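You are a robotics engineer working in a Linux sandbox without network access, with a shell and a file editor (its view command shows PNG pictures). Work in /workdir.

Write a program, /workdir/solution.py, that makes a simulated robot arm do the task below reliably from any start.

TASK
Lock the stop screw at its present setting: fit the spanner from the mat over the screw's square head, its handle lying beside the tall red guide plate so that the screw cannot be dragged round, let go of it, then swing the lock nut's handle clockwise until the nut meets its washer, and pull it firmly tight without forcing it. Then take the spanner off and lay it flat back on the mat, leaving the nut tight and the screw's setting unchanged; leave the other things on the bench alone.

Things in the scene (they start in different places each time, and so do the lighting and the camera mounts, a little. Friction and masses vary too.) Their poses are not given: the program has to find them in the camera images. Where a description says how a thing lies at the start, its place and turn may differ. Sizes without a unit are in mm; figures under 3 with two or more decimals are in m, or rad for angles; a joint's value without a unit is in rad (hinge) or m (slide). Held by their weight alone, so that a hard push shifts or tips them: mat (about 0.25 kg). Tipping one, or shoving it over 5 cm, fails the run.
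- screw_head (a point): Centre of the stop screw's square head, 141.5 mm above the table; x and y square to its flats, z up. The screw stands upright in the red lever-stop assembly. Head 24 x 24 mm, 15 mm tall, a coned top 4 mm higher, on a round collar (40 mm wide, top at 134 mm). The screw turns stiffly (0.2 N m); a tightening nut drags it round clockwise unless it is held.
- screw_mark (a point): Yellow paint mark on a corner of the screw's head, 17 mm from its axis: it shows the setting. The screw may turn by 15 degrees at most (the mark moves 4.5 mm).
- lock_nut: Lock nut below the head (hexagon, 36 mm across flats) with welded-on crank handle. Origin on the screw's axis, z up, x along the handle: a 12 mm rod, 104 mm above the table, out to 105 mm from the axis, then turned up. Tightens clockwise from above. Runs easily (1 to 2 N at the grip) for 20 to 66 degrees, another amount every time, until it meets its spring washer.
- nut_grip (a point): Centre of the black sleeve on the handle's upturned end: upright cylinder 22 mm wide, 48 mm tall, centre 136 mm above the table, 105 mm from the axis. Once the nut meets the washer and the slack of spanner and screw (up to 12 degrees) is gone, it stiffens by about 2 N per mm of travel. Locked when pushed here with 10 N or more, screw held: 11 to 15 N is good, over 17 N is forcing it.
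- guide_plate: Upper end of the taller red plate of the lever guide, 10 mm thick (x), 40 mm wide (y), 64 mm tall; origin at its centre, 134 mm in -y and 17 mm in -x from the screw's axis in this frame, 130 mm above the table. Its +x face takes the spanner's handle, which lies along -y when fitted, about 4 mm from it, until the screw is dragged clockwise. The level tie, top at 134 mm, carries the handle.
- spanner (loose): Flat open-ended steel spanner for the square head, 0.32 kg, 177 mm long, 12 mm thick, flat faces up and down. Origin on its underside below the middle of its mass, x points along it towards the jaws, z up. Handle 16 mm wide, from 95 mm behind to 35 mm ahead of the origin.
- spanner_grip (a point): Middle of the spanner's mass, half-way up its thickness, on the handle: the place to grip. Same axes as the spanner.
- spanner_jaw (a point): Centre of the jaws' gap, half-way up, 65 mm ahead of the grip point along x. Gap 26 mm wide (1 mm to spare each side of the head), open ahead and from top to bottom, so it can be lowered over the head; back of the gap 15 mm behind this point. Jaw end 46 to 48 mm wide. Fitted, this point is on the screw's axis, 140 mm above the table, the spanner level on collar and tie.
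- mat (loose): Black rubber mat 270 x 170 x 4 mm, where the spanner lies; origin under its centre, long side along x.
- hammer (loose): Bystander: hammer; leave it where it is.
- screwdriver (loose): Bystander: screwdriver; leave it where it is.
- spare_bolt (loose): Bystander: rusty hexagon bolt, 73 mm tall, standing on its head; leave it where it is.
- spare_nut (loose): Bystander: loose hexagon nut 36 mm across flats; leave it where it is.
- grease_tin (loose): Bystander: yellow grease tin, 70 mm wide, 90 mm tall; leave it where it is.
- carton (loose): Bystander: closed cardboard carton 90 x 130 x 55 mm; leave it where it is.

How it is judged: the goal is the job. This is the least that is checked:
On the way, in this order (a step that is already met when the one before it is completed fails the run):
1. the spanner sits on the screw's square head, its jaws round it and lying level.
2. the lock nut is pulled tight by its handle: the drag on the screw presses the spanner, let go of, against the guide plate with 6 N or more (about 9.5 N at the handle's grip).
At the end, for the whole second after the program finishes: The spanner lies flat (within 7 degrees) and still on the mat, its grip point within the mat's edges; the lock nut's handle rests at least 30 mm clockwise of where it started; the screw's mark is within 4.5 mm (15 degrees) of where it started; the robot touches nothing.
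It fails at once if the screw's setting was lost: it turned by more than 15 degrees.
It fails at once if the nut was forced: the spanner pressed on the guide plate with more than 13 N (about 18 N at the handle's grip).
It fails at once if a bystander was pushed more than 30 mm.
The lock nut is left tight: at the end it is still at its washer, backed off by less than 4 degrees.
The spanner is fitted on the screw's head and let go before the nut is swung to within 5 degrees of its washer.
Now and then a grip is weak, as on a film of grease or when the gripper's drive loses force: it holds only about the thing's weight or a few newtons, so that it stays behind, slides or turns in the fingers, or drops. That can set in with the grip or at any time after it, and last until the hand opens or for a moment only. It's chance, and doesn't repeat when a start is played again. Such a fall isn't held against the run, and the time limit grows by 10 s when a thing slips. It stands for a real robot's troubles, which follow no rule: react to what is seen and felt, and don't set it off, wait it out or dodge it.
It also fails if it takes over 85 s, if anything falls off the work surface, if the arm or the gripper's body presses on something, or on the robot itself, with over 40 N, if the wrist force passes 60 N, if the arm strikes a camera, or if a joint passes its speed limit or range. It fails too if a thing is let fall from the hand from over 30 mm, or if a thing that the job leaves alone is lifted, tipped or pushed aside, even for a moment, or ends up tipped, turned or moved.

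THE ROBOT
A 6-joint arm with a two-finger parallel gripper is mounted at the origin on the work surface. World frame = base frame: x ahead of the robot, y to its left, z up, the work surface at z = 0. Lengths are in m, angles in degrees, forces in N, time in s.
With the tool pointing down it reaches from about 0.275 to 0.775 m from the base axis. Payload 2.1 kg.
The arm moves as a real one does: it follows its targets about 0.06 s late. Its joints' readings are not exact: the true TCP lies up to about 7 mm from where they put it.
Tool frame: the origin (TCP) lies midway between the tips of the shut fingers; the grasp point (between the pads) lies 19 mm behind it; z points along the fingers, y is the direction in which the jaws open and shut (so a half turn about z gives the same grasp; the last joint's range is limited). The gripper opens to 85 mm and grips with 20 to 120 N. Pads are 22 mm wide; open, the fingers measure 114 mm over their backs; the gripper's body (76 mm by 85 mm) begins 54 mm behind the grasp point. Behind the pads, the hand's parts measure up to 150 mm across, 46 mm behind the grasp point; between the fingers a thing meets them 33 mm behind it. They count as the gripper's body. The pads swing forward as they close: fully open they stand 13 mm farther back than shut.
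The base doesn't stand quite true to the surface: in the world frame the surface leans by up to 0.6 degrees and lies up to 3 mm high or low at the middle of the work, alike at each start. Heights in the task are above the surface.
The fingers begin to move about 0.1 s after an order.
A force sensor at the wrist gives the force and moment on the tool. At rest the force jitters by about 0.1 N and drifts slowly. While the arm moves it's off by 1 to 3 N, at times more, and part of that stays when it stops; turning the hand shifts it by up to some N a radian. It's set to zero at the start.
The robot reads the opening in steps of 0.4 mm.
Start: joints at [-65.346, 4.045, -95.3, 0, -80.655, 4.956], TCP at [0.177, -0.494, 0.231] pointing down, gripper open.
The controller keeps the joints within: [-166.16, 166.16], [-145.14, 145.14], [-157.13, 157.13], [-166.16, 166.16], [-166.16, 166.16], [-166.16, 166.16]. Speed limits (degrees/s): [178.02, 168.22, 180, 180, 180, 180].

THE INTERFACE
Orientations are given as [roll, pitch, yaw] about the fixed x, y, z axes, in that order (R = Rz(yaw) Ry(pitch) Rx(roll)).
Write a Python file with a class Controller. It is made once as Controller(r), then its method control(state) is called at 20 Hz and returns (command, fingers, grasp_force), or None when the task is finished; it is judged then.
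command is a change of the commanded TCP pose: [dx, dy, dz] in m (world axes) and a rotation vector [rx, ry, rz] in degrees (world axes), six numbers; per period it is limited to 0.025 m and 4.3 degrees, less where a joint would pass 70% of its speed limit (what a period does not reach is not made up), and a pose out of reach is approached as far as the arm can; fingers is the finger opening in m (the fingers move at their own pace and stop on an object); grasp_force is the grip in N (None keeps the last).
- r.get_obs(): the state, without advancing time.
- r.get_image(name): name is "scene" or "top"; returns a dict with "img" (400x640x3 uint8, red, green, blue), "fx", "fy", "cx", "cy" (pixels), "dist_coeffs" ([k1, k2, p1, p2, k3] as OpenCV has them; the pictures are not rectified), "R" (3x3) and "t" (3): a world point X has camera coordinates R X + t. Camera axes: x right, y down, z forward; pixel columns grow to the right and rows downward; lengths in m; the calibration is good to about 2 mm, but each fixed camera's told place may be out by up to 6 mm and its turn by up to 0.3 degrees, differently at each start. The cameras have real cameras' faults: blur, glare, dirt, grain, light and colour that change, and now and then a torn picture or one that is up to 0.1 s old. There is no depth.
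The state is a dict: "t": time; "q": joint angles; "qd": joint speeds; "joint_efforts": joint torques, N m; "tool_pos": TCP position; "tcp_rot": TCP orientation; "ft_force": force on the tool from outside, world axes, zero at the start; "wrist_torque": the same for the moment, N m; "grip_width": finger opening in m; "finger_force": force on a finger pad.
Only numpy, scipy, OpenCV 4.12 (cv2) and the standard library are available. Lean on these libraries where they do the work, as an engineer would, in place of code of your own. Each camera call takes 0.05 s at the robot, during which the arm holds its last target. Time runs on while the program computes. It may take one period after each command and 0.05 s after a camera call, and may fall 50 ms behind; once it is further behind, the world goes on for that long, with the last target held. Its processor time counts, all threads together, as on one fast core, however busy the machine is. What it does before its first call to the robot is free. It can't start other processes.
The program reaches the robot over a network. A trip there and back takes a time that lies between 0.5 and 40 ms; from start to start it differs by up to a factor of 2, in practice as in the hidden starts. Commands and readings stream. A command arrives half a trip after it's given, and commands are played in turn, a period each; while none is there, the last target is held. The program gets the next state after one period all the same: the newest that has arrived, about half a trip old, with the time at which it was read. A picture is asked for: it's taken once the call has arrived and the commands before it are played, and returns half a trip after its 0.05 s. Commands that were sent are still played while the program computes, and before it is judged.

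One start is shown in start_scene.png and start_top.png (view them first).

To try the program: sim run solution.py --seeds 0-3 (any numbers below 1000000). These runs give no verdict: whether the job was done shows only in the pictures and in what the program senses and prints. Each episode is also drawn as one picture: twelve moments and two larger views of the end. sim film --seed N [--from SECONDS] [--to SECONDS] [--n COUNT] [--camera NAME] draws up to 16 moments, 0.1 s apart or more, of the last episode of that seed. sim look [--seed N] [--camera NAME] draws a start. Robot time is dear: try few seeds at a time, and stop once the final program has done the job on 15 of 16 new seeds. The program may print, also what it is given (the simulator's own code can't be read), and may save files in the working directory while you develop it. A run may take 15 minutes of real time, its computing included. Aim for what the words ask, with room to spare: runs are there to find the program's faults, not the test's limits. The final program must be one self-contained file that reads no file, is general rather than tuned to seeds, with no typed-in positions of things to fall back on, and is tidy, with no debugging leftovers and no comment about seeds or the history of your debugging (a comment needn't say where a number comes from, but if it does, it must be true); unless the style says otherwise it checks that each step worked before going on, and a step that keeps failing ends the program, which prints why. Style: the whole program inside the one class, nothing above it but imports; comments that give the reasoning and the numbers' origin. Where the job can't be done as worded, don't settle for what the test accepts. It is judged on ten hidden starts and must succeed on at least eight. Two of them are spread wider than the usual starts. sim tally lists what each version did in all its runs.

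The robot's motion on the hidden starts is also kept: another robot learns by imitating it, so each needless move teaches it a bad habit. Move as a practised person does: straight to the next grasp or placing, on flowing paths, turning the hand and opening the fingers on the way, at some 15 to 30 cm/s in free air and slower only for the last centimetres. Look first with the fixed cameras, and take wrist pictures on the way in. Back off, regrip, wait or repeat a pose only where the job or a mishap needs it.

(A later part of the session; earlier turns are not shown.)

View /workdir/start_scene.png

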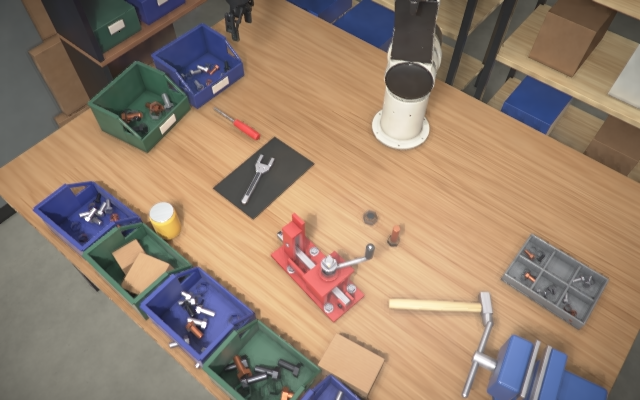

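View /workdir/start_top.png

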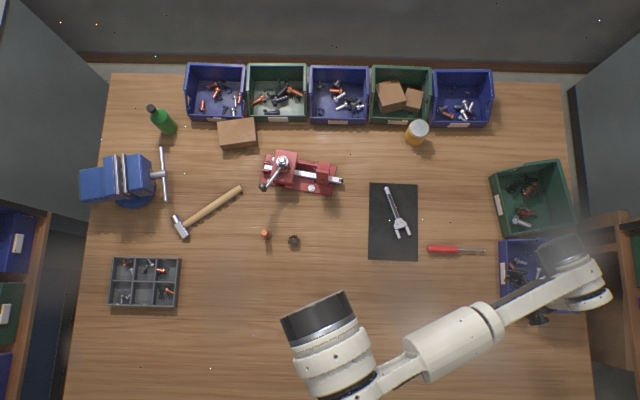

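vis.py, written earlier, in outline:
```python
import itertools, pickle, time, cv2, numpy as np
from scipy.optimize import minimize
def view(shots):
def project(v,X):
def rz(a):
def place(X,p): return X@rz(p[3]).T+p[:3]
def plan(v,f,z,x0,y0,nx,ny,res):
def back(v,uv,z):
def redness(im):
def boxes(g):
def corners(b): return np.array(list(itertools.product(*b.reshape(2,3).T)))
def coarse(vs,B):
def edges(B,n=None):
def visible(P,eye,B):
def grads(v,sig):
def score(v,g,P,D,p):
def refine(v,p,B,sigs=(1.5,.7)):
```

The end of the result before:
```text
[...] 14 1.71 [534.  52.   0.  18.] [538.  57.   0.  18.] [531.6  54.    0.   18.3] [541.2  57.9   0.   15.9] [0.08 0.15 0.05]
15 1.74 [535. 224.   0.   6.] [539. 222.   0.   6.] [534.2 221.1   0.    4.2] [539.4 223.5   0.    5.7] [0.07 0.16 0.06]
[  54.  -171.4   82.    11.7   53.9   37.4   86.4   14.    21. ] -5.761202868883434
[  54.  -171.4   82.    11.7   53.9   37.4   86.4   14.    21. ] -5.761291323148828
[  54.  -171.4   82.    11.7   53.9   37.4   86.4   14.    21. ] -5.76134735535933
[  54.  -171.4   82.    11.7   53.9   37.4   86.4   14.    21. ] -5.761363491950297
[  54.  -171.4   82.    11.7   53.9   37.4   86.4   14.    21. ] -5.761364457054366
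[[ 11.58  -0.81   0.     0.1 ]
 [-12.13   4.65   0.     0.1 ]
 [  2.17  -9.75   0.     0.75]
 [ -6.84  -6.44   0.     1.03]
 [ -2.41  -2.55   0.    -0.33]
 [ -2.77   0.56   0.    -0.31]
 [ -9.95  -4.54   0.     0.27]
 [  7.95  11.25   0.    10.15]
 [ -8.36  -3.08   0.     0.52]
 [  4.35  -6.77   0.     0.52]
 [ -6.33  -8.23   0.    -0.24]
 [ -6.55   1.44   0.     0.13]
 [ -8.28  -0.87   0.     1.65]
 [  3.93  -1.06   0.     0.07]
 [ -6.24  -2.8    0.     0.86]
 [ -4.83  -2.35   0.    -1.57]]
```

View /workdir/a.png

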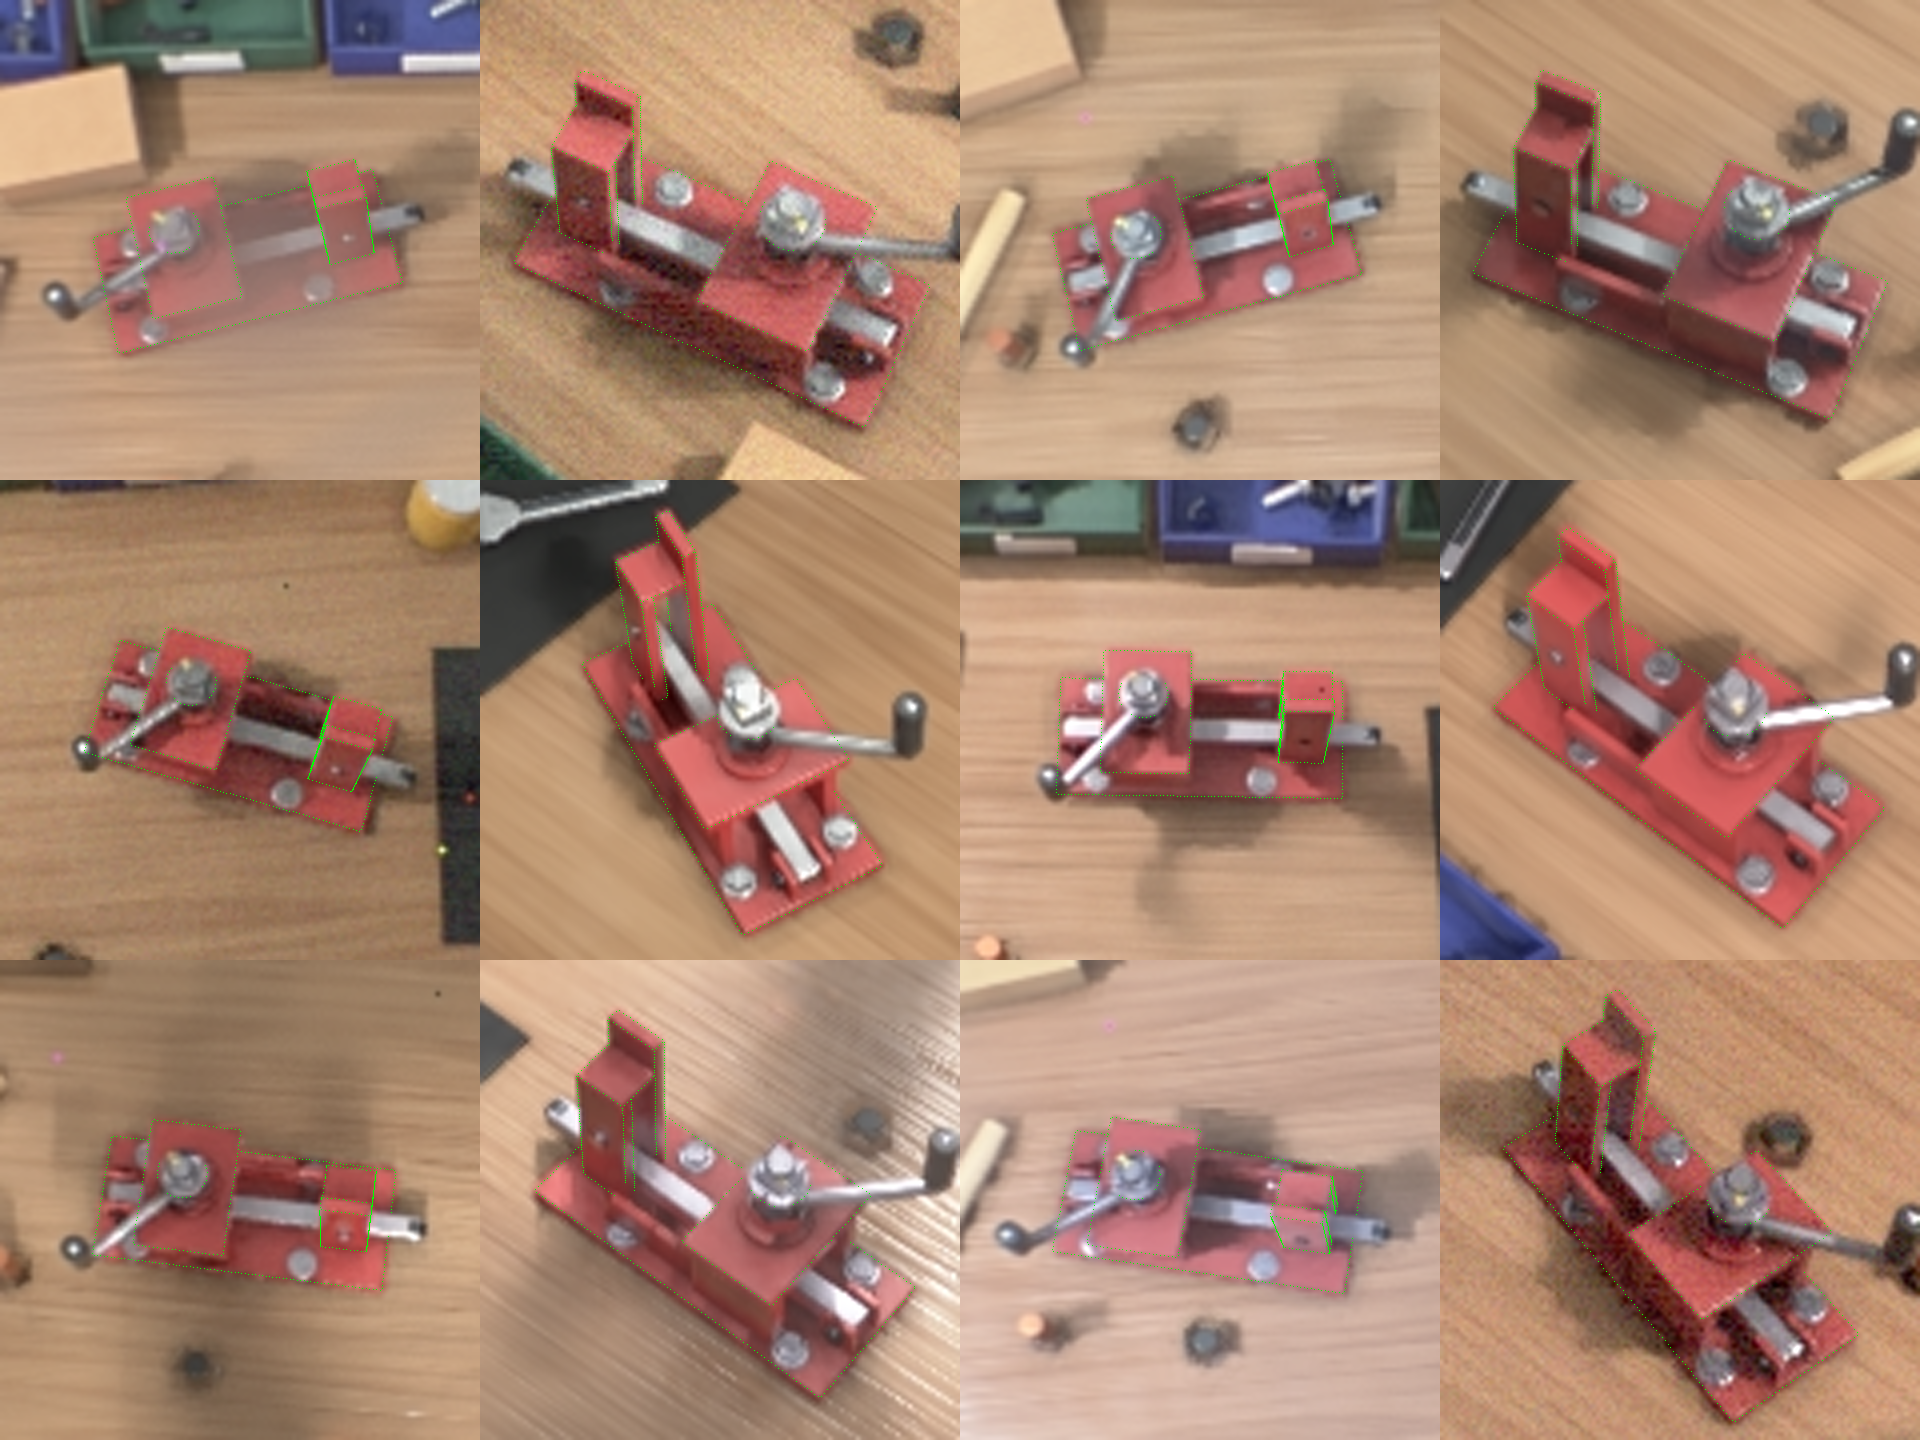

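```bash
cd /workdir; cat > v4.py <<'E'
from vis import *
T=[]
for s,n,p in[(3,'top',[607,90.6,0,0]),(3,'scene',[614,97,0,0]),(10,'scene',[571,76.4,0,-28.6]),(12,'scene',[530,103.3,0,40.3]),(8,'scene',[595.8,201.6,0,24.6]),(12,'top',[523,102.6,0,40.9])]:
    d=pickle.load(open(f'data/s{s}.pkl','rb'));v=view(d[n]);p=np.array(p)
    u=project(v,place(np.array([0,-45,60.]),p)).round().astype(int)-(65,55)
    im=cv2.resize(v['img'][u[1]:u[1]+110,u[0]:u[0]+130].astype(np.uint8),None,fx=5,fy=5,interpolation=cv2.INTER_CUBIC)
    def L(a,b,c):
        q=(project(v,place(np.array([a,b],float),p))-u+.5)*5-.5
        cv2.line(im,tuple(q[0].round().astype(int).tolist()),tuple(q[1].round().astype(int).tolist()),c,1)
    for x in(-38,38):
        for y in(50,-98):L([x,y,12],[x,y,22],(0,255,0))
    L([-8,-195,46],[-8,72,46],(0,255,255));L([8,-195,46],[8,72,46],(0,255,255))
    L([32,-114,45],[32,-30,45],(255,255,0))
    for x in(-46,-34,34,46):L([x,30,12],[x,30,72],(0,0,255))
    T.append(im)
cv2.imwrite('a.png',np.vstack([np.hstack(T[i:i+3]) for i in(0,3)])[...,::-1])
E
python3 v4.py
```

View /workdir/a.png

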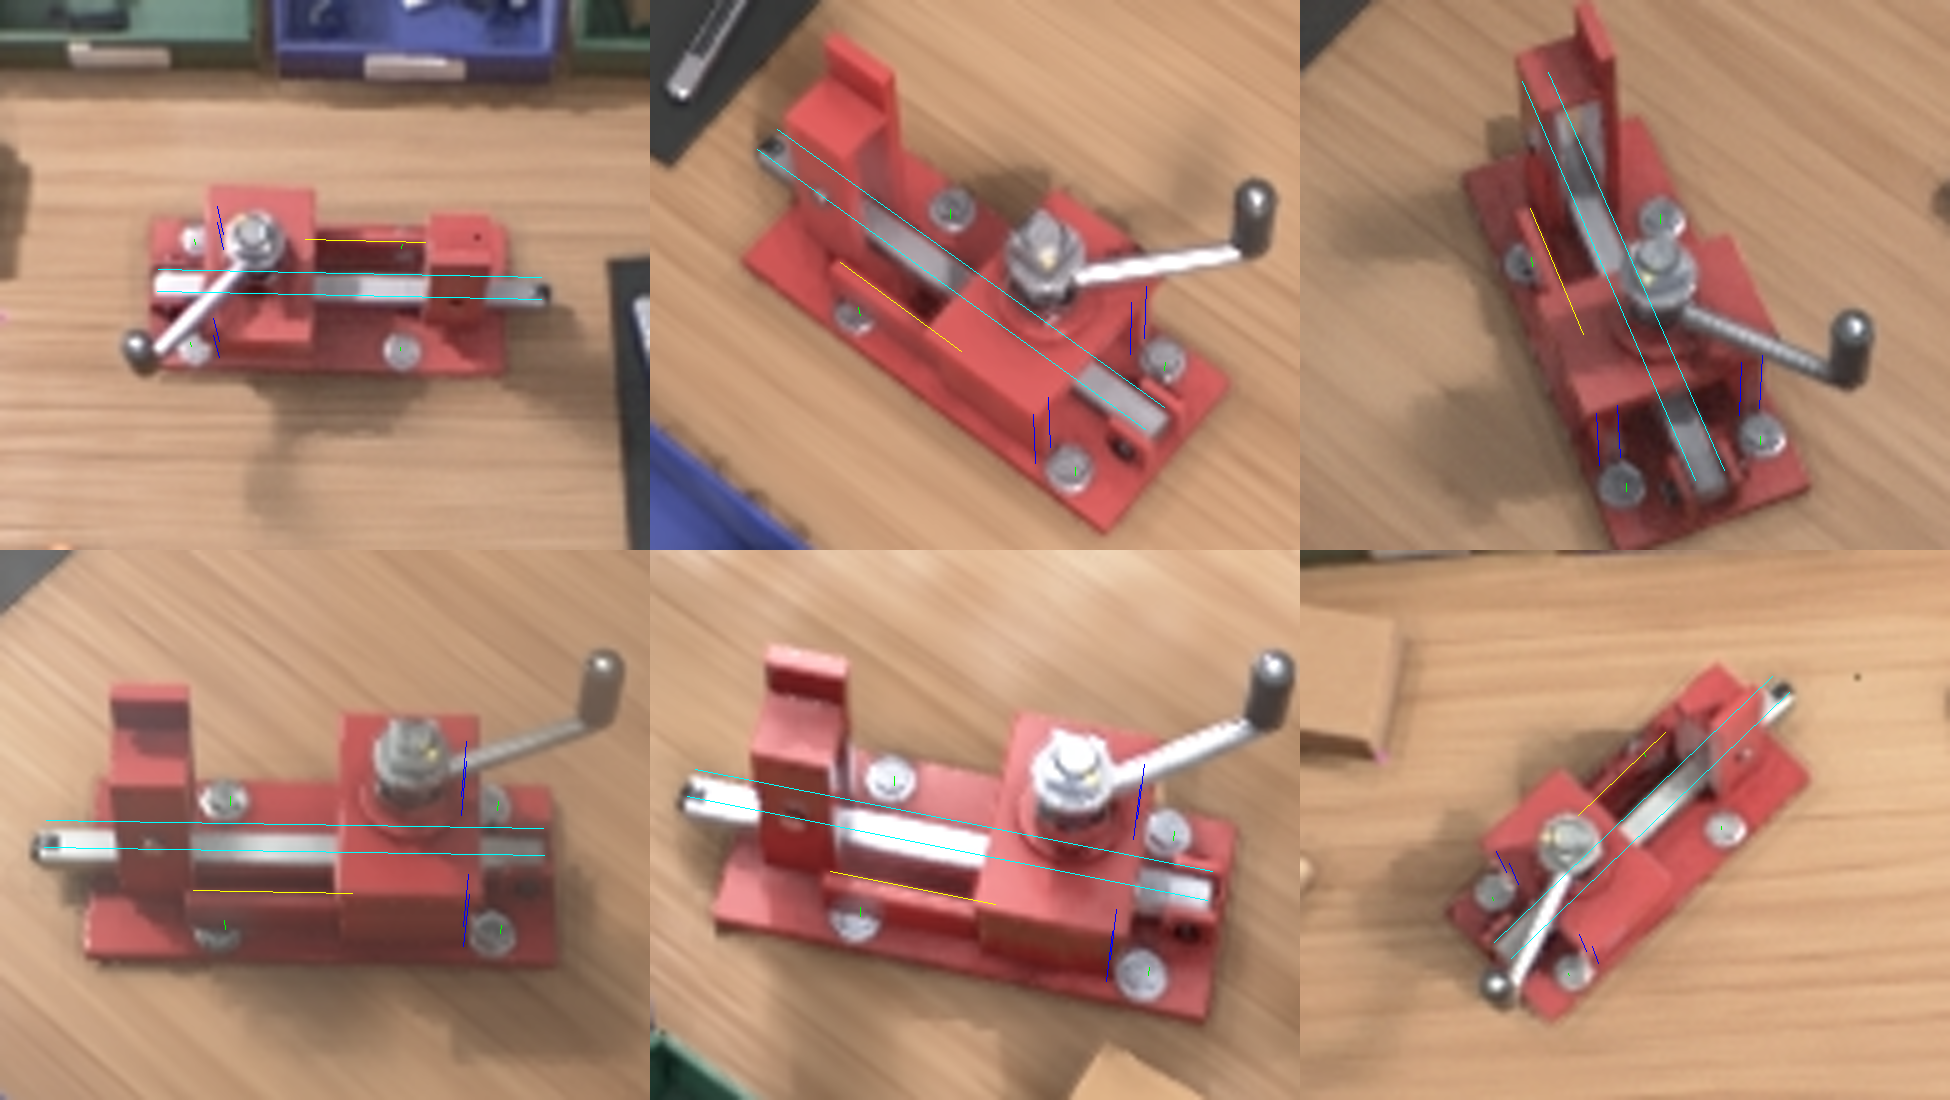

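```bash
cd /workdir; cat > vis2.py <<'E'
from vis import view,project,rz,place,plan,back
import pickle,time,cv2,numpy as np
def box(x0,x1,y0,y1,z0,z1): return np.array([[[x0,y0,z],[x1,y0,z],[x1,y1,z],[x0,y1,z]] for z in(z0,z1)],float)
def cyl(x,y,r,z0,z1,n=10):
    a=np.arange(n)*2*np.pi/n;r=r*1.02
    return np.array([np.c_[x+r*np.cos(a),y+r*np.sin(a),0*a+z] for z in(z0,z1)])
G=dict(bx=54,by0=-171.5,by1=82,bz=11,rx=53,ry=37,rz=87,rt=14,tx=21,ox=39,oy0=-99,oy1=50,orr=12.5,oz=17,lx=9,ly0=-198,ly1=72,lz=40,ribx0=26,ribx1=34,riby=-114,ribz=45,gx0=34,gx1=46,gy=32,kz=166,kr=11,col=20,colz=128)
def model(g,crank):
    g=type('g',(),g)
    S=[box(-g.bx,g.bx,g.by0,g.by1,0,g.bz)]
    S+=[cyl(x,y,g.orr,g.bz,g.oz) for x in(-g.ox,g.ox) for y in(g.oy0,g.oy1)]
    S+=[box(-22,-12,-154,-114,g.bz,126),box(-g.lx,g.lx,g.ly0,g.ly1,g.lz-14,g.lz),box(12,g.tx,-154,-114,g.bz,126),box(g.ribx0,g.ribx1,g.riby,-g.gy,g.bz,g.ribz),
        box(-g.gx1,-g.gx0,-g.gy,g.gy,g.bz,g.rz-g.rt),box(g.gx0,g.gx1,-g.gy,g.gy,g.bz,g.rz-g.rt),box(-g.rx,g.rx,-g.ry,g.ry,g.rz-g.rt,g.rz),
        box(-22,g.tx,-154,-114,126,134),box(-22,-12,-154,-114,134,162),cyl(0,0,18,g.rz+8,114),box(18,105,-5,5,100,108)@rz(crank).T,cyl(0,0,g.col,g.colz,134,14),box(-12,12,-12,12,134,149),cyl(105,0,g.kr,110,g.kz)@rz(crank).T]
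    return S
def faces(v,S):
    out=[]
    for k,s in enumerate(S):
        n=s.shape[1];d=np.roll(s[0],-1,0)-s[0];N=np.cross(d,s[1]-s[0])
        for i in np.nonzero(np.sum(N*(v['eye']-s[0]),1)>0)[0]: out.append((k,[i,(i+1)%n,n+(i+1)%n,n+i]))
        out.append((k,list(range(n,2*n))))
    off=np.cumsum([0]+[s.shape[1]*2 for s in S])
    return [np.array(i)+off[k] for k,i in out]
SS=4
def draw(v,S,F,cols,o,size,ch):
    uv=project(v,np.vstack([s.reshape(-1,3) for s in S]))
    uv=np.round(((uv-o+.5)*SS-.5)*16).astype(np.int32)
    im=np.zeros((size[1]*SS,size[0]*SS,ch),np.uint8)
    for f,c in zip(F,cols):cv2.fillConvexPoly(im,uv[f],c,shift=4)
    return im
MIX=np.array([[.4,.7,.2],[.4,-.7,.2],[.4,0,-.4]],np.float32)
def setup(v,S):
    uv=project(v,np.vstack([s.reshape(-1,3) for s in S]));o=(uv.min(0)-7).astype(int);size=(uv.max(0)+8).astype(int)-o
    img=cv2.getRectSubPix(v['img8'],tuple(size.tolist()),tuple((o+(size-1)/2).tolist())).astype(np.float32)
    F=faces(v,S);lab=draw(v,S,F,range(1,len(F)+1),o,size,1)[1::2,1::2,0]
    free=cv2.erode((lab[::2,::2]==0).astype(np.float32),np.ones((3,3)))[...,None]+1e-3
    bg=cv2.GaussianBlur(img*free,(0,0),2.5)/cv2.GaussianBlur(free,(0,0),2.5)[...,None]
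    up=cv2.resize(img,None,fx=2,fy=2);n=np.maximum(np.bincount(lab.ravel(),minlength=len(F)+1),1)
    col=np.stack([np.bincount(lab.ravel(),up[...,c].ravel(),len(F)+1)/n for c in range(3)],1)
    cols=[(*c,255) for c in col[1:].tolist()]
    def res(S):
        m=cv2.resize(draw(v,S,F,cols,o,size,4),tuple(size.tolist()),interpolation=cv2.INTER_AREA).astype(np.float32)
        m=m[...,:3]+(1-m[...,3:]/255)*bg
        e=cv2.GaussianBlur(cv2.GaussianBlur(m,(0,0),.6)-img,(0,0),.7)
        return (e-cv2.GaussianBlur(e,(0,0),3))@MIX,m,img
    return res
def step(v,make,x,h):
    res=setup(v,make(x));e=res(make(x))[0];n=np.linalg.norm(e,axis=2,keepdims=True)
    w=1/np.sqrt(1+(n/8)**2)**.5
    J=np.stack([((res(make(x+d))[0]-res(make(x-d))[0])*w).ravel()/2 for d in np.diag(h)],1)
    return J,(e*w).ravel()
def fit(v,make,x,h,it=5):
    for i in range(it):
        J,e=step(v,make,x,h);d=np.linalg.lstsq(J,-e,rcond=None)[0];x=x+np.clip(d*1.2,-3,3)*h
        if abs(d).max()<.1:break
    return x
def redness(im):
    r,g,b=cv2.split(cv2.GaussianBlur(im,(0,0),1))
    f=(r-2*g+b)/(r+g+b+30)
    return np.clip(f,0,.25)*(r>b)*(r>g)
def coarse(vs):
    reds=[redness(v['img']) for v in vs]
    m=sum(plan(v,r,40,250,-500,60,110,10) for v,r in zip(vs,reds))
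    m=cv2.GaussianBlur(m,(0,0),6)
    j,i=np.unravel_index(m.argmax(),m.shape);c=np.array([250+10*i,-500+10*j,0.])
    S=model(G,0);best=(-9,)
    for a in range(-180,180,6):
        p=np.r_[c+rz(a)@[0,45,0],a];tot=0;ps=[]
        for v,r in zip(vs,reds):
            u=np.round(project(v,c+[0,0,40])).astype(int)
            T=np.zeros((130,130),np.uint8)
            for k in (0,5,6,7,8,11,12,13,14,16):
                uv=project(v,place(S[k].reshape(-1,3),p))-u+64.5
                cv2.fillConvexPoly(T,cv2.convexHull((uv*16).astype(np.int32)),0 if k in(6,14,16) else 1,shift=4)
            s=cv2.matchTemplate(cv2.getRectSubPix(r,(170,170),tuple(map(float,u))),T.astype(np.float32),cv2.TM_CCOEFF_NORMED)
            _,mx,_,l=cv2.minMaxLoc(s);tot+=mx
            q=back(v,project(v,p[:3]+[0,0,60])+np.array(l)-20,60);ps.append(np.array([q[0],q[1],a]))
        if tot>best[0]:best=(tot,ps)
    return best
def crank(vs,ps):
    A=np.arange(-180,180,2.);pts=np.array([[r,0,104] for r in range(45,101,8)]+[[105,0,z] for z in range(116,165,6)],float);sc=0
    for v,p in zip(vs,ps):
        im=cv2.GaussianBlur(v['img'],(0,0),1);f=np.clip((im[...,0]-im[...,2]),0,None);f/=np.median(f[150:250,200:450])
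        uv=project(v,np.array([place(pts,[p[0],p[1],0,a]) for a in A])).astype(np.float32)
        sc=sc+cv2.remap(cv2.morphologyEx(f,cv2.MORPH_BLACKHAT,np.ones((13,13))),uv,None,cv2.INTER_LINEAR).clip(0,1).mean(1)
    i=sc.argmax();return A[i],sc[i],sc[abs((A-A[i]+180)%360-180)>15].max()
def mk(g): return lambda x:[place(s,[x[0],x[1],0,x[2]]) for s in model(g,x[3]-x[2])]
H=np.array([1,1,.6,.6])
def load(s,k=3):
    d=pickle.load(open(f'data/s{s}.pkl','rb'));vs=[view(d[n][:k]) for n in('top','scene')]
    for v in vs:v['img8']=v['img'].astype(np.uint8)
    return vs
if __name__=='__main__':
    A=[]
    for s in range(16):
        vs=load(s);t1=time.process_time()
        tot,ps=coarse(vs);c=crank(vs,ps);t2=time.process_time()
        r=[fit(v,mk(G),np.r_[p,c[0]],H) for v,p in zip(vs,ps)]
        print(s,round(tot,2),np.round(c,2),r[0].round(1),(r[1]-r[0]).round(1),np.round([t2-t1,time.process_time()-t2],2))
        A+=[[v,k] for v,k in zip(vs,r)]
    g=np.array(list(G.values()),float)
    for it in range(6):
        Hs=np.eye(len(g))*2e3;b=0
        for a in A:
            J,e=step(a[0],lambda x:mk(dict(zip(G,x[4:])))(x),np.r_[a[1],g],np.r_[H,g*0+1]);J=J.astype(float)
            Q=np.linalg.qr(J[:,:4])[0];Jg=J[:,4:]-Q@(Q.T@J[:,4:]);Hs+=Jg.T@Jg;b=b+Jg.T@e
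        g-=np.linalg.solve(Hs,b)*1.2
        for a in A:a[1]=fit(a[0],mk(dict(zip(G,g))),a[1],H,2)
    GG=dict(zip(G,g.round(1).tolist()));print(GG)
    print(np.array([A[i+1][1]-A[i][1] for i in range(0,32,2)]).round(2))
    T=[]
    for v,p in A[:12]:
        S=mk(GG)(p);e,m,img=setup(v,S)(S)
        T+=[cv2.resize(k.clip(0,255).astype(np.uint8),(320,260),interpolation=cv2.INTER_CUBIC) for k in(img,m,e*3+128)]
    cv2.imwrite('a.png',np.vstack([np.hstack(T[i:i+6]) for i in range(0,36,6)])[...,::-1])
E
OMP_NUM_THREADS=1 OPENBLAS_NUM_THREADS=1 python3 vis2.py
```

View /workdir/a.png

```text
0 1.73 [126.     1.69   0.63] [592.  208.1  13.1 121.6] [-9.   1.4 -0.   4. ] [0.2 0.2]
1 1.76 [154.     1.89   0.98] [482.6 195.7  12.8 152.4] [14.5 -4.  -0.2  2.8] [0.2  0.18]
2 1.77 [122.     1.75   0.92] [552.7 -11.7 -22.2 119.3] [-2.1  8.8  0.4  2.5] [0.19 0.17]
3 1.78 [138.     1.7    0.79] [ 6.071e+02  9.040e+01 -2.000e-01  1.355e+02] [5.4 5.4 0.  2. ] [0.19 0.18]
4 1.77 [134.     1.53   1.02] [468.9 140.   -2.8 132.8] [3.4 3.5 0.9 3. ] [0.19 0.18]
5 1.77 [112.     1.77   0.89] [461.7 202.9 -13.8 111.4] [ 5.6 -1.1  0.   4. ] [0.19 0.18]
6 1.73 [126.     1.59   1.14] [644.8 143.7 -17.  124.7] [10.6  2.9  0.7  2.6] [0.19 0.17]
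7 1.71 [168.     1.36   0.77] [583.8 159.3   7.6 166.6] [-0.5  5.5 -0.7  1.6] [0.18 0.17]
8 1.75 [152.     1.71   0.95] [586.4 198.2  24.4 151. ] [8.7 3.1 0.2 1.8] [0.19 0.14]
9 1.77 [146.     1.48   0.93] [639.7 193.3  16.8 143.8] [-4.5  7.1  0.3  3.5] [0.18 0.17]
10 1.77 [104.     1.78   1.1 ] [563.1  68.2 -29.  102.8] [7.8 7.3 0.5 3.6] [0.17 0.16]
11 1.71 [152.     1.63   0.74] [629.9  84.2   3.1 150.6] [ 8.4 -1.2  0.8  2.6] [0.17 0.15]
12 1.75 [152.     1.27   0.68] [522.9 101.6  40.4 152. ] [8.2 1.5 0.3 2.4] [0.17 0.14]
13 1.74 [136.     1.77   0.75] [542.4 232.3  -8.3 134.9] [-1.6 -1.4 -0.2  1.8] [0.16 0.14]
14 1.73 [150.     1.26   0.46] [531.5  53.3  17.  148.6] [7.3 3.3 0.4 2.5] [0.16 0.15]
15 1.76 [132.     1.28   0.71] [534.3 220.3   5.8 130.6] [5.8 2.8 0.3 3.2] [0.17 0.13]
{'bx': 56.0, 'by0': -172.4, 'by1': 83.3, 'bz': 10.2, 'rx': 52.9, 'ry': 36.8, 'rz': 88.2, 'rt': 7.9, 'tx': 19.9, 'ox': 40.6, 'oy0': -99.1, 'oy1': 47.4, 'orr': 12.3, 'oz': 16.7, 'lx': 7.9, 'ly0': -192.0, 'ly1': 73.6, 'lz': 33.5, 'ribx0': 16.5, 'ribx1': 30.6, 'riby': -111.5, 'ribz': 44.0, 'gx0': 34.5, 'gx1': 48.9, 'gy': 33.4, 'kz': 162.6, 'kr': 10.1, 'col': 19.8, 'colz': 129.0}
[[-1.060e+01  1.130e+00 -1.100e-01  2.730e+00]
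 [ 1.275e+01 -4.250e+00 -0.000e+00  1.860e+00]
 [-3.650e+00  1.016e+01  5.000e-02  1.780e+00]
 [ 3.710e+00  5.630e+00  1.200e-01  1.480e+00]
 [ 1.770e+00  3.570e+00  7.200e-01  2.230e+00]
 [ 4.010e+00 -9.200e-01  3.400e-01  2.980e+00]
 [ 8.990e+00  3.860e+00  5.100e-01  1.930e+00]
 [-1.760e+00  5.740e+00 -2.200e-01  9.700e-01]
 [ 7.050e+00  2.210e+00 -2.000e-02  4.500e-01]
 [-6.450e+00  6.350e+00  1.000e-01  2.140e+00]
 [ 7.280e+00  7.790e+00  4.300e-01  2.930e+00]
 [ 5.880e+00 -6.700e-01  5.400e-01  1.930e+00]
 [ 6.700e+00 -8.000e-02 -9.000e-02  7.500e-01]
 [-2.800e+00 -8.200e-01 -3.500e-01  1.500e+00]
 [ 6.720e+00  3.110e+00  4.200e-01  1.900e+00]
 [ 4.680e+00  2.620e+00 -1.000e-02  2.390e+00]]
```

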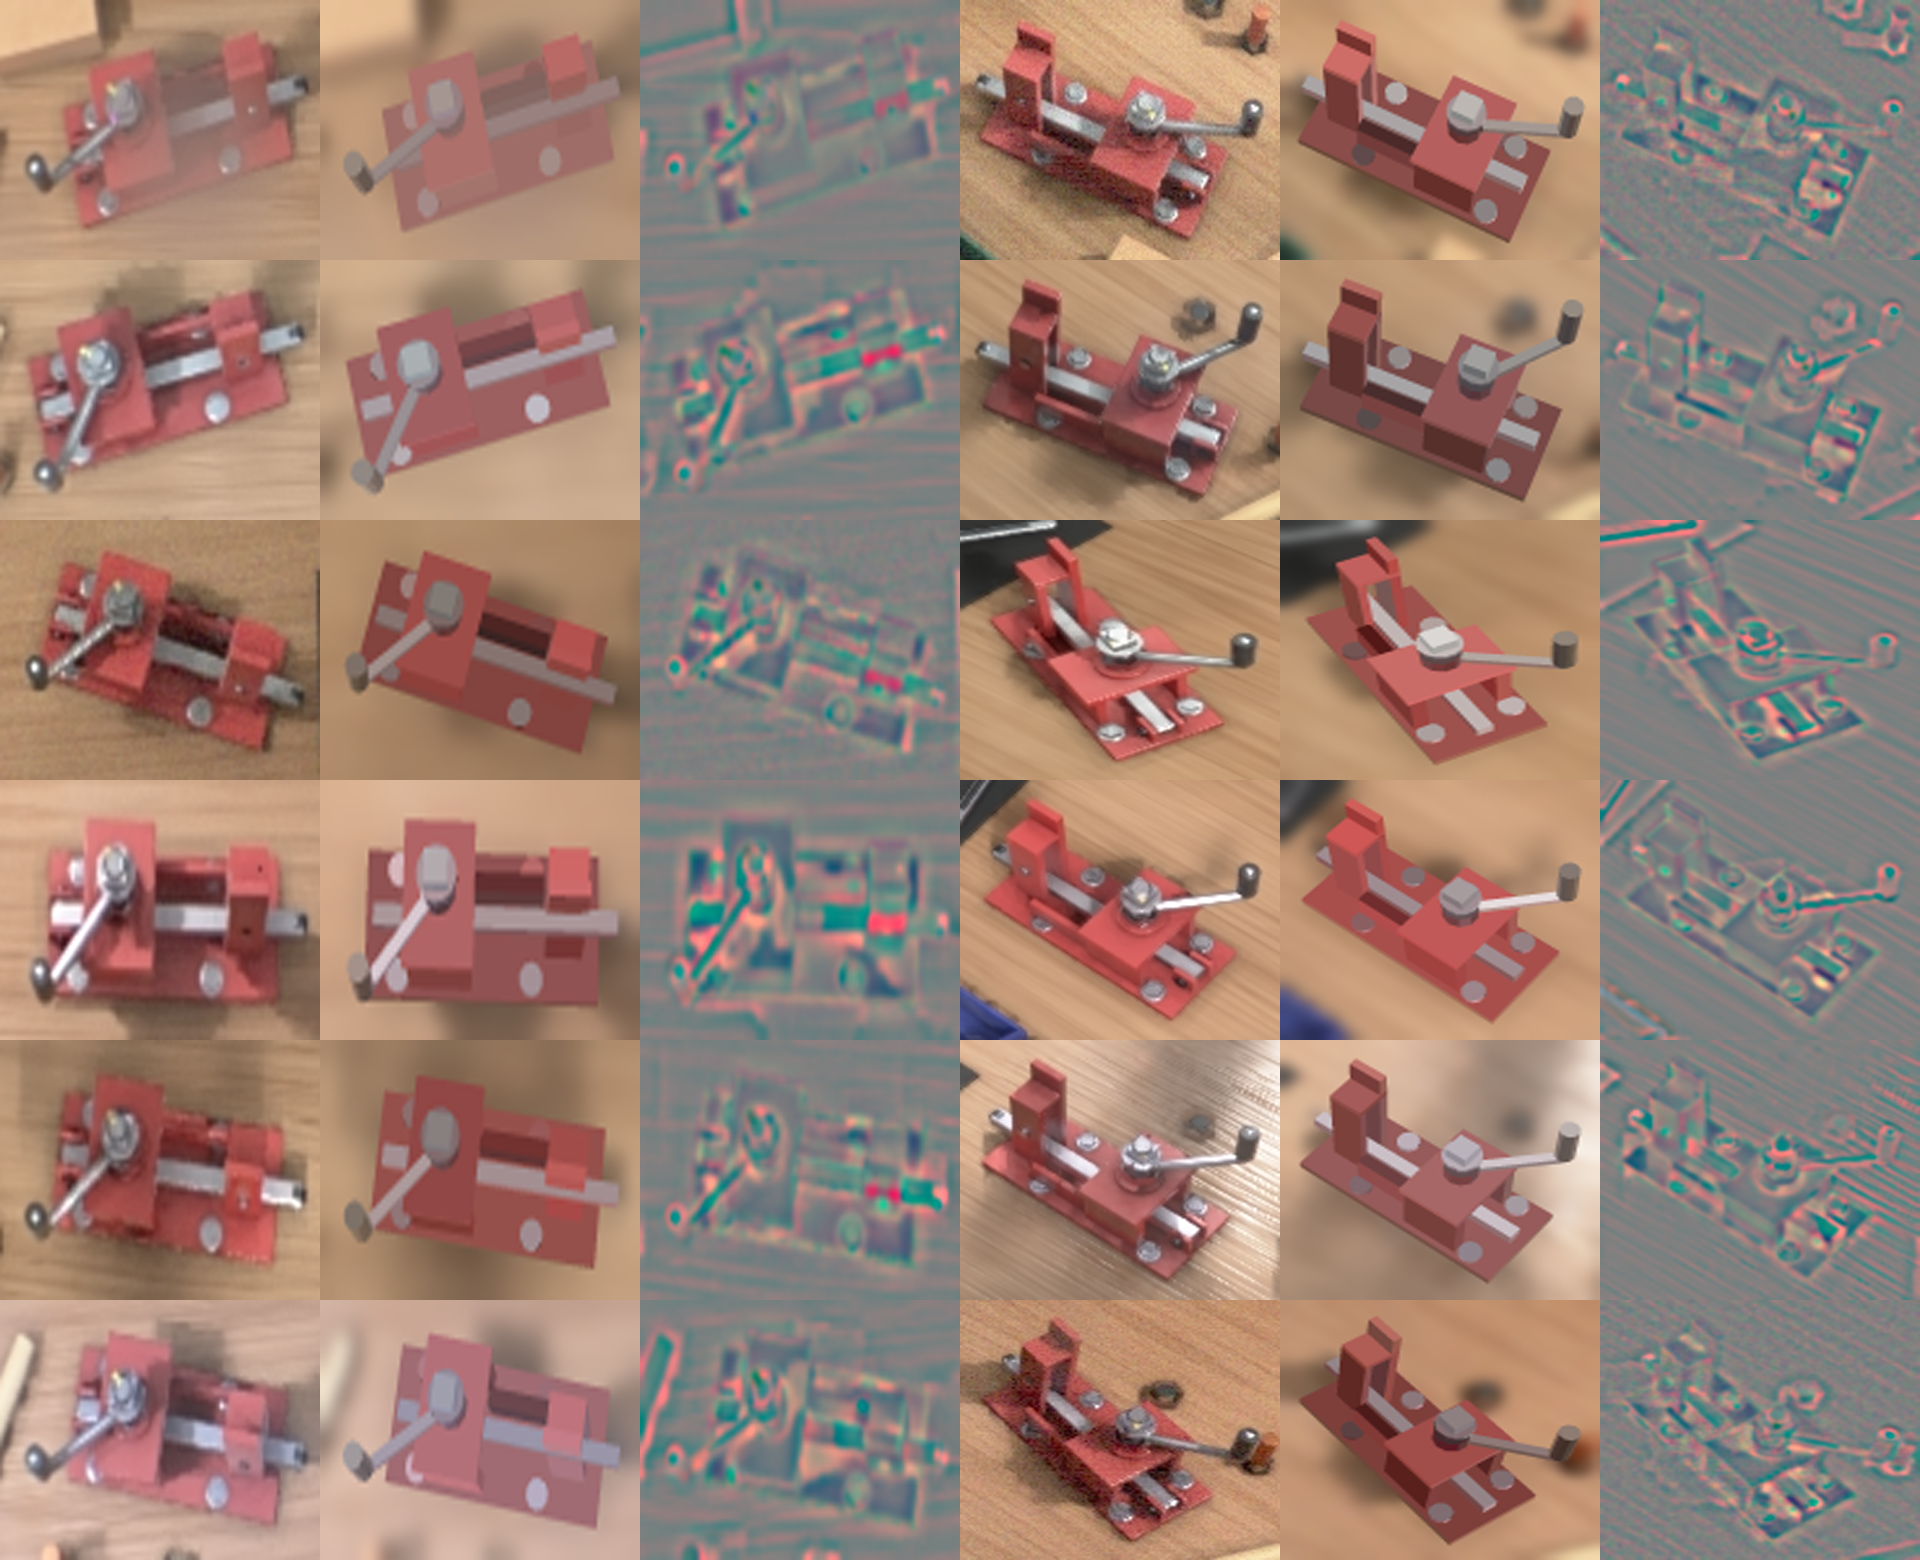

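```bash
cd /workdir; python3 - <<'E'
s=open('vis2.py').read()
s=s.replace("col=20,colz=128)","col=20,colz=128,rodz=104,rodw=5,k0=110)")
s=s.replace("box(18,105,-5,5,100,108)","box(18,105,-g.rodw,g.rodw,g.rodz-3,g.rodz+3)").replace("g.kr,110,g.kz","g.kr,g.k0,g.kz")
s=s.replace("def mk(g): return lambda x:[place(s,[x[0],x[1],0,x[2]]) for s in model(g,x[3]-x[2])]",
"""def order(S,v): return S[:5]+[S[i] for i in ((9,5,6,7,8,10) if v['eye'][0]>700 else (10,8,7,6,5,9))]+S[11:]
def mk(g,v): return lambda x:order([place(s,[x[0],x[1],0,x[2]]) for s in model(g,x[3]-x[2])],v)""")
s=s.replace("mk(G)","mk(G,v)").replace("x[4:])))(x)","x[4:])),a[0])(x)").replace("mk(dict(zip(G,g)))","mk(dict(zip(G,g)),a[0])").replace("mk(GG)","mk(GG,v)")
s=s.replace("if __name__=='__main__':","np.set_printoptions(suppress=True,linewidth=160)\nif __name__=='__main__':")
s=s.replace("range(6):\n        Hs","range(10):\n        Hs")
open('vis2.py','w').write(s)
E
OMP_NUM_THREADS=1 OPENBLAS_NUM_THREADS=1 python3 vis2.py | tail -17
cat > vis3.py <<'E'
from vis2 import *
def prism(p,z0,z1): return np.array([np.c_[p,np.full(len(p),z)] for z in(z0,z1)],float)
Q=dict(t=-95,w=8,n=21,nw=9,m=40,mw=23,b=50,j0=13,j1=23,tip=82,z0=0)
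def spanner(q):
    q=type('q',(),q)
    return [box(q.t,q.n,-q.w,q.w,q.z0,12),prism([(q.n,-q.nw),(q.m,-q.mw),(q.b,-q.mw),(q.b,q.mw),(q.m,q.mw),(q.n,q.nw)],q.z0,12),box(q.b,q.tip,-q.j1,-q.j0,q.z0,12),box(q.b,q.tip,q.j0,q.j1,q.z0,12)]
def find(v,z=14):
    im=v['img'];f=plan(v,im[...,2]-.5*im[...,0],z,200,-600,200,330,3)
    best=(-1,)
    for a in range(-180,180,5):
        T=np.zeros((69,69),np.uint8);M=T.copy()
        for s in spanner(Q):cv2.fillConvexPoly(T,(((s[1]@rz(a).T)[:,:2]/3+34)*16).astype(np.int32),255,cv2.LINE_AA,4)
        T=cv2.GaussianBlur(T.astype(np.float32),(0,0),.8);T-=cv2.GaussianBlur(T,(0,0),3)
        if a==-180:
            f=cv2.GaussianBlur(f,(0,0),.7);f-=cv2.GaussianBlur(f,(0,0),3);f/=np.sqrt(cv2.GaussianBlur(f*f,(0,0),4)+4)
        _,mx,_,l=cv2.minMaxLoc(cv2.matchTemplate(f,T/abs(T).sum(),cv2.TM_CCORR))
        if mx>best[0]:best=(mx,np.array([200+3*(l[0]+34),-600+3*(l[1]+34),a],float))
    return best
def mks(q): return lambda x:[place(s,[x[0],x[1],4,x[2]]) for s in spanner(q)]
if __name__=='__main__':
    A=[]
    for s in range(16):
        vs=load(s);t1=time.process_time()
        c=[find(v) for v in vs];t2=time.process_time()
        r=[fit(v,mks(Q),k[1],H[:3]) for v,k in zip(vs,c)]
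        print(s,np.round([k[0] for k in c],2),r[0].round(1),(r[1]-r[0]).round(1),np.round([t2-t1,time.process_time()-t2],2))
        A+=[[v,k] for v,k in zip(vs,r)]
    g=np.array(list(Q.values()),float)
    for it in range(6):
        Hs=np.eye(len(g))*2e3;Hs[6,6]=1e9;b=0
        for a in A:
            J,e=step(a[0],lambda x:mks(dict(zip(Q,x[3:])))(x),np.r_[a[1],g],np.r_[H[:3],g*0+1]);J=J.astype(float)
            U=np.linalg.qr(J[:,:3])[0];Jg=J[:,3:]-U@(U.T@J[:,3:]);Hs+=Jg.T@Jg;b=b+Jg.T@e
        g-=np.linalg.solve(Hs,b)
        for a in A:a[1]=fit(a[0],mks(dict(zip(Q,g))),a[1],H[:3],2)
    print(dict(zip(Q,g.round(1).tolist())))
E
OMP_NUM_THREADS=1 OPENBLAS_NUM_THREADS=1 python3 vis3.py
```

```text
{'bx': 56.0, 'by0': -172.2, 'by1': 83.3, 'bz': 10.8, 'rx': 52.9, 'ry': 36.9, 'rz': 88.4, 'rt': 7.3, 'tx': 19.8, 'ox': 40.7, 'oy0': -99.0, 'oy1': 47.4, 'orr': 12.4, 'oz': 16.7, 'lx': 8.2, 'ly0': -190.9, 'ly1': 73.7, 'lz': 32.8, 'ribx0': 13.2, 'ribx1': 29.4, 'riby': -112.2, 'ribz': 39.4, 'gx0': 34.6, 'gx1': 49.9, 'gy': 33.9, 'kz': 164.4, 'kr': 10.2, 'col': 19.8, 'colz': 129.9, 'rodz': 106.2, 'rodw': 4.6, 'k0': 112.9}
[[-10.48   1.2   -0.17   1.7 ]
 [ 12.59  -4.16  -0.04   0.98]
 [ -3.56  10.27  -0.08   0.91]
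 [  3.63   5.82  -0.14   1.02]
 [  1.88   3.39   0.58   1.09]
 [  3.97  -0.87   0.32   1.67]
 [  9.01   3.91   0.49   1.08]
 [ -1.8    5.75  -0.29   0.4 ]
 [  7.38   2.14  -0.17  -0.01]
 [ -6.3    6.38   0.05   1.22]
 [  7.28   8.12   0.52   1.86]
 [  6.1   -1.04   0.34   1.21]
 [  6.86   0.11  -0.27  -0.02]
 [ -2.84  -0.69  -0.37   0.72]
 [  6.96   3.12   0.22   1.32]
 [  4.97   2.56  -0.31   1.48]]
0 [0.92 0.87] [ 572.8 -202.5    4.6] [-14.2   1.6  -0.9] [0.11 0.03]
1 [0.94 0.91] [ 493.5 -227.7  170.5] [11.1 -2.2  0.4] [0.11 0.02]
2 [0.83 0.85] [ 454.7 -314.7  -37.1] [-3.3 15.7 -1.7] [0.11 0.03]
3 [0.89 0.8 ] [ 514.9 -204.7 -163.8] [1.1 4.1 0. ] [0.11 0.02]
4 [0.83 0.79] [ 537.1 -181.2   -1.4] [ 1.3  2.4 -0.5] [0.11 0.03]
5 [0.79 0.84] [ 481.4 -249.9  -17.6] [ 4.2 -2.  -1.5] [0.11 0.03]
6 [0.94 0.89] [ 535.3 -280.3 -139.3] [ 7.6  3.4 -0.4] [0.11 0.03]
7 [0.9  0.81] [ 492.8 -242.1  -25.9] [-4.5  6.3 -1.7] [0.12 0.03]
8 [0.95 1.  ] [ 520.6 -405.5  140.9] [4.4 2.9 2.2] [0.11 0.03]
9 [0.93 0.88] [ 606.6 -259.2   -6.2] [-7.7  8.7 -1.2] [0.11 0.03]
10 [0.93 0.91] [ 499.6 -295.7  169.4] [5.9 8.9 0.5] [0.11 0.03]
11 [0.81 0.82] [ 491.6 -245.4    1.7] [ 3.2 -2.2 -0.4] [0.11 0.03]
12 [0.91 0.88] [ 488.4 -288.3  173. ] [4.8 0.2 1.1] [0.11 0.02]
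13 [0.9  0.92] [ 523.3 -250.6  168.9] [-6.   1.5  1.2] [0.11 0.02]
14 [0.87 0.75] [ 504.8 -411.1  168.7] [4.4 7.1 0.4] [0.11 0.03]
15 [0.91 0.75] [ 493.8 -418.5 -172.1] [-0.2  1.  -3.9] [0.11 0.03]
{'t': -100.7, 'w': 8.0, 'n': 16.0, 'nw': 8.9, 'm': 37.3, 'mw': 22.8, 'b': 50.0, 'j0': 12.3, 'j1': 24.4, 'tip': 82.2, 'z0': 11.1}
```

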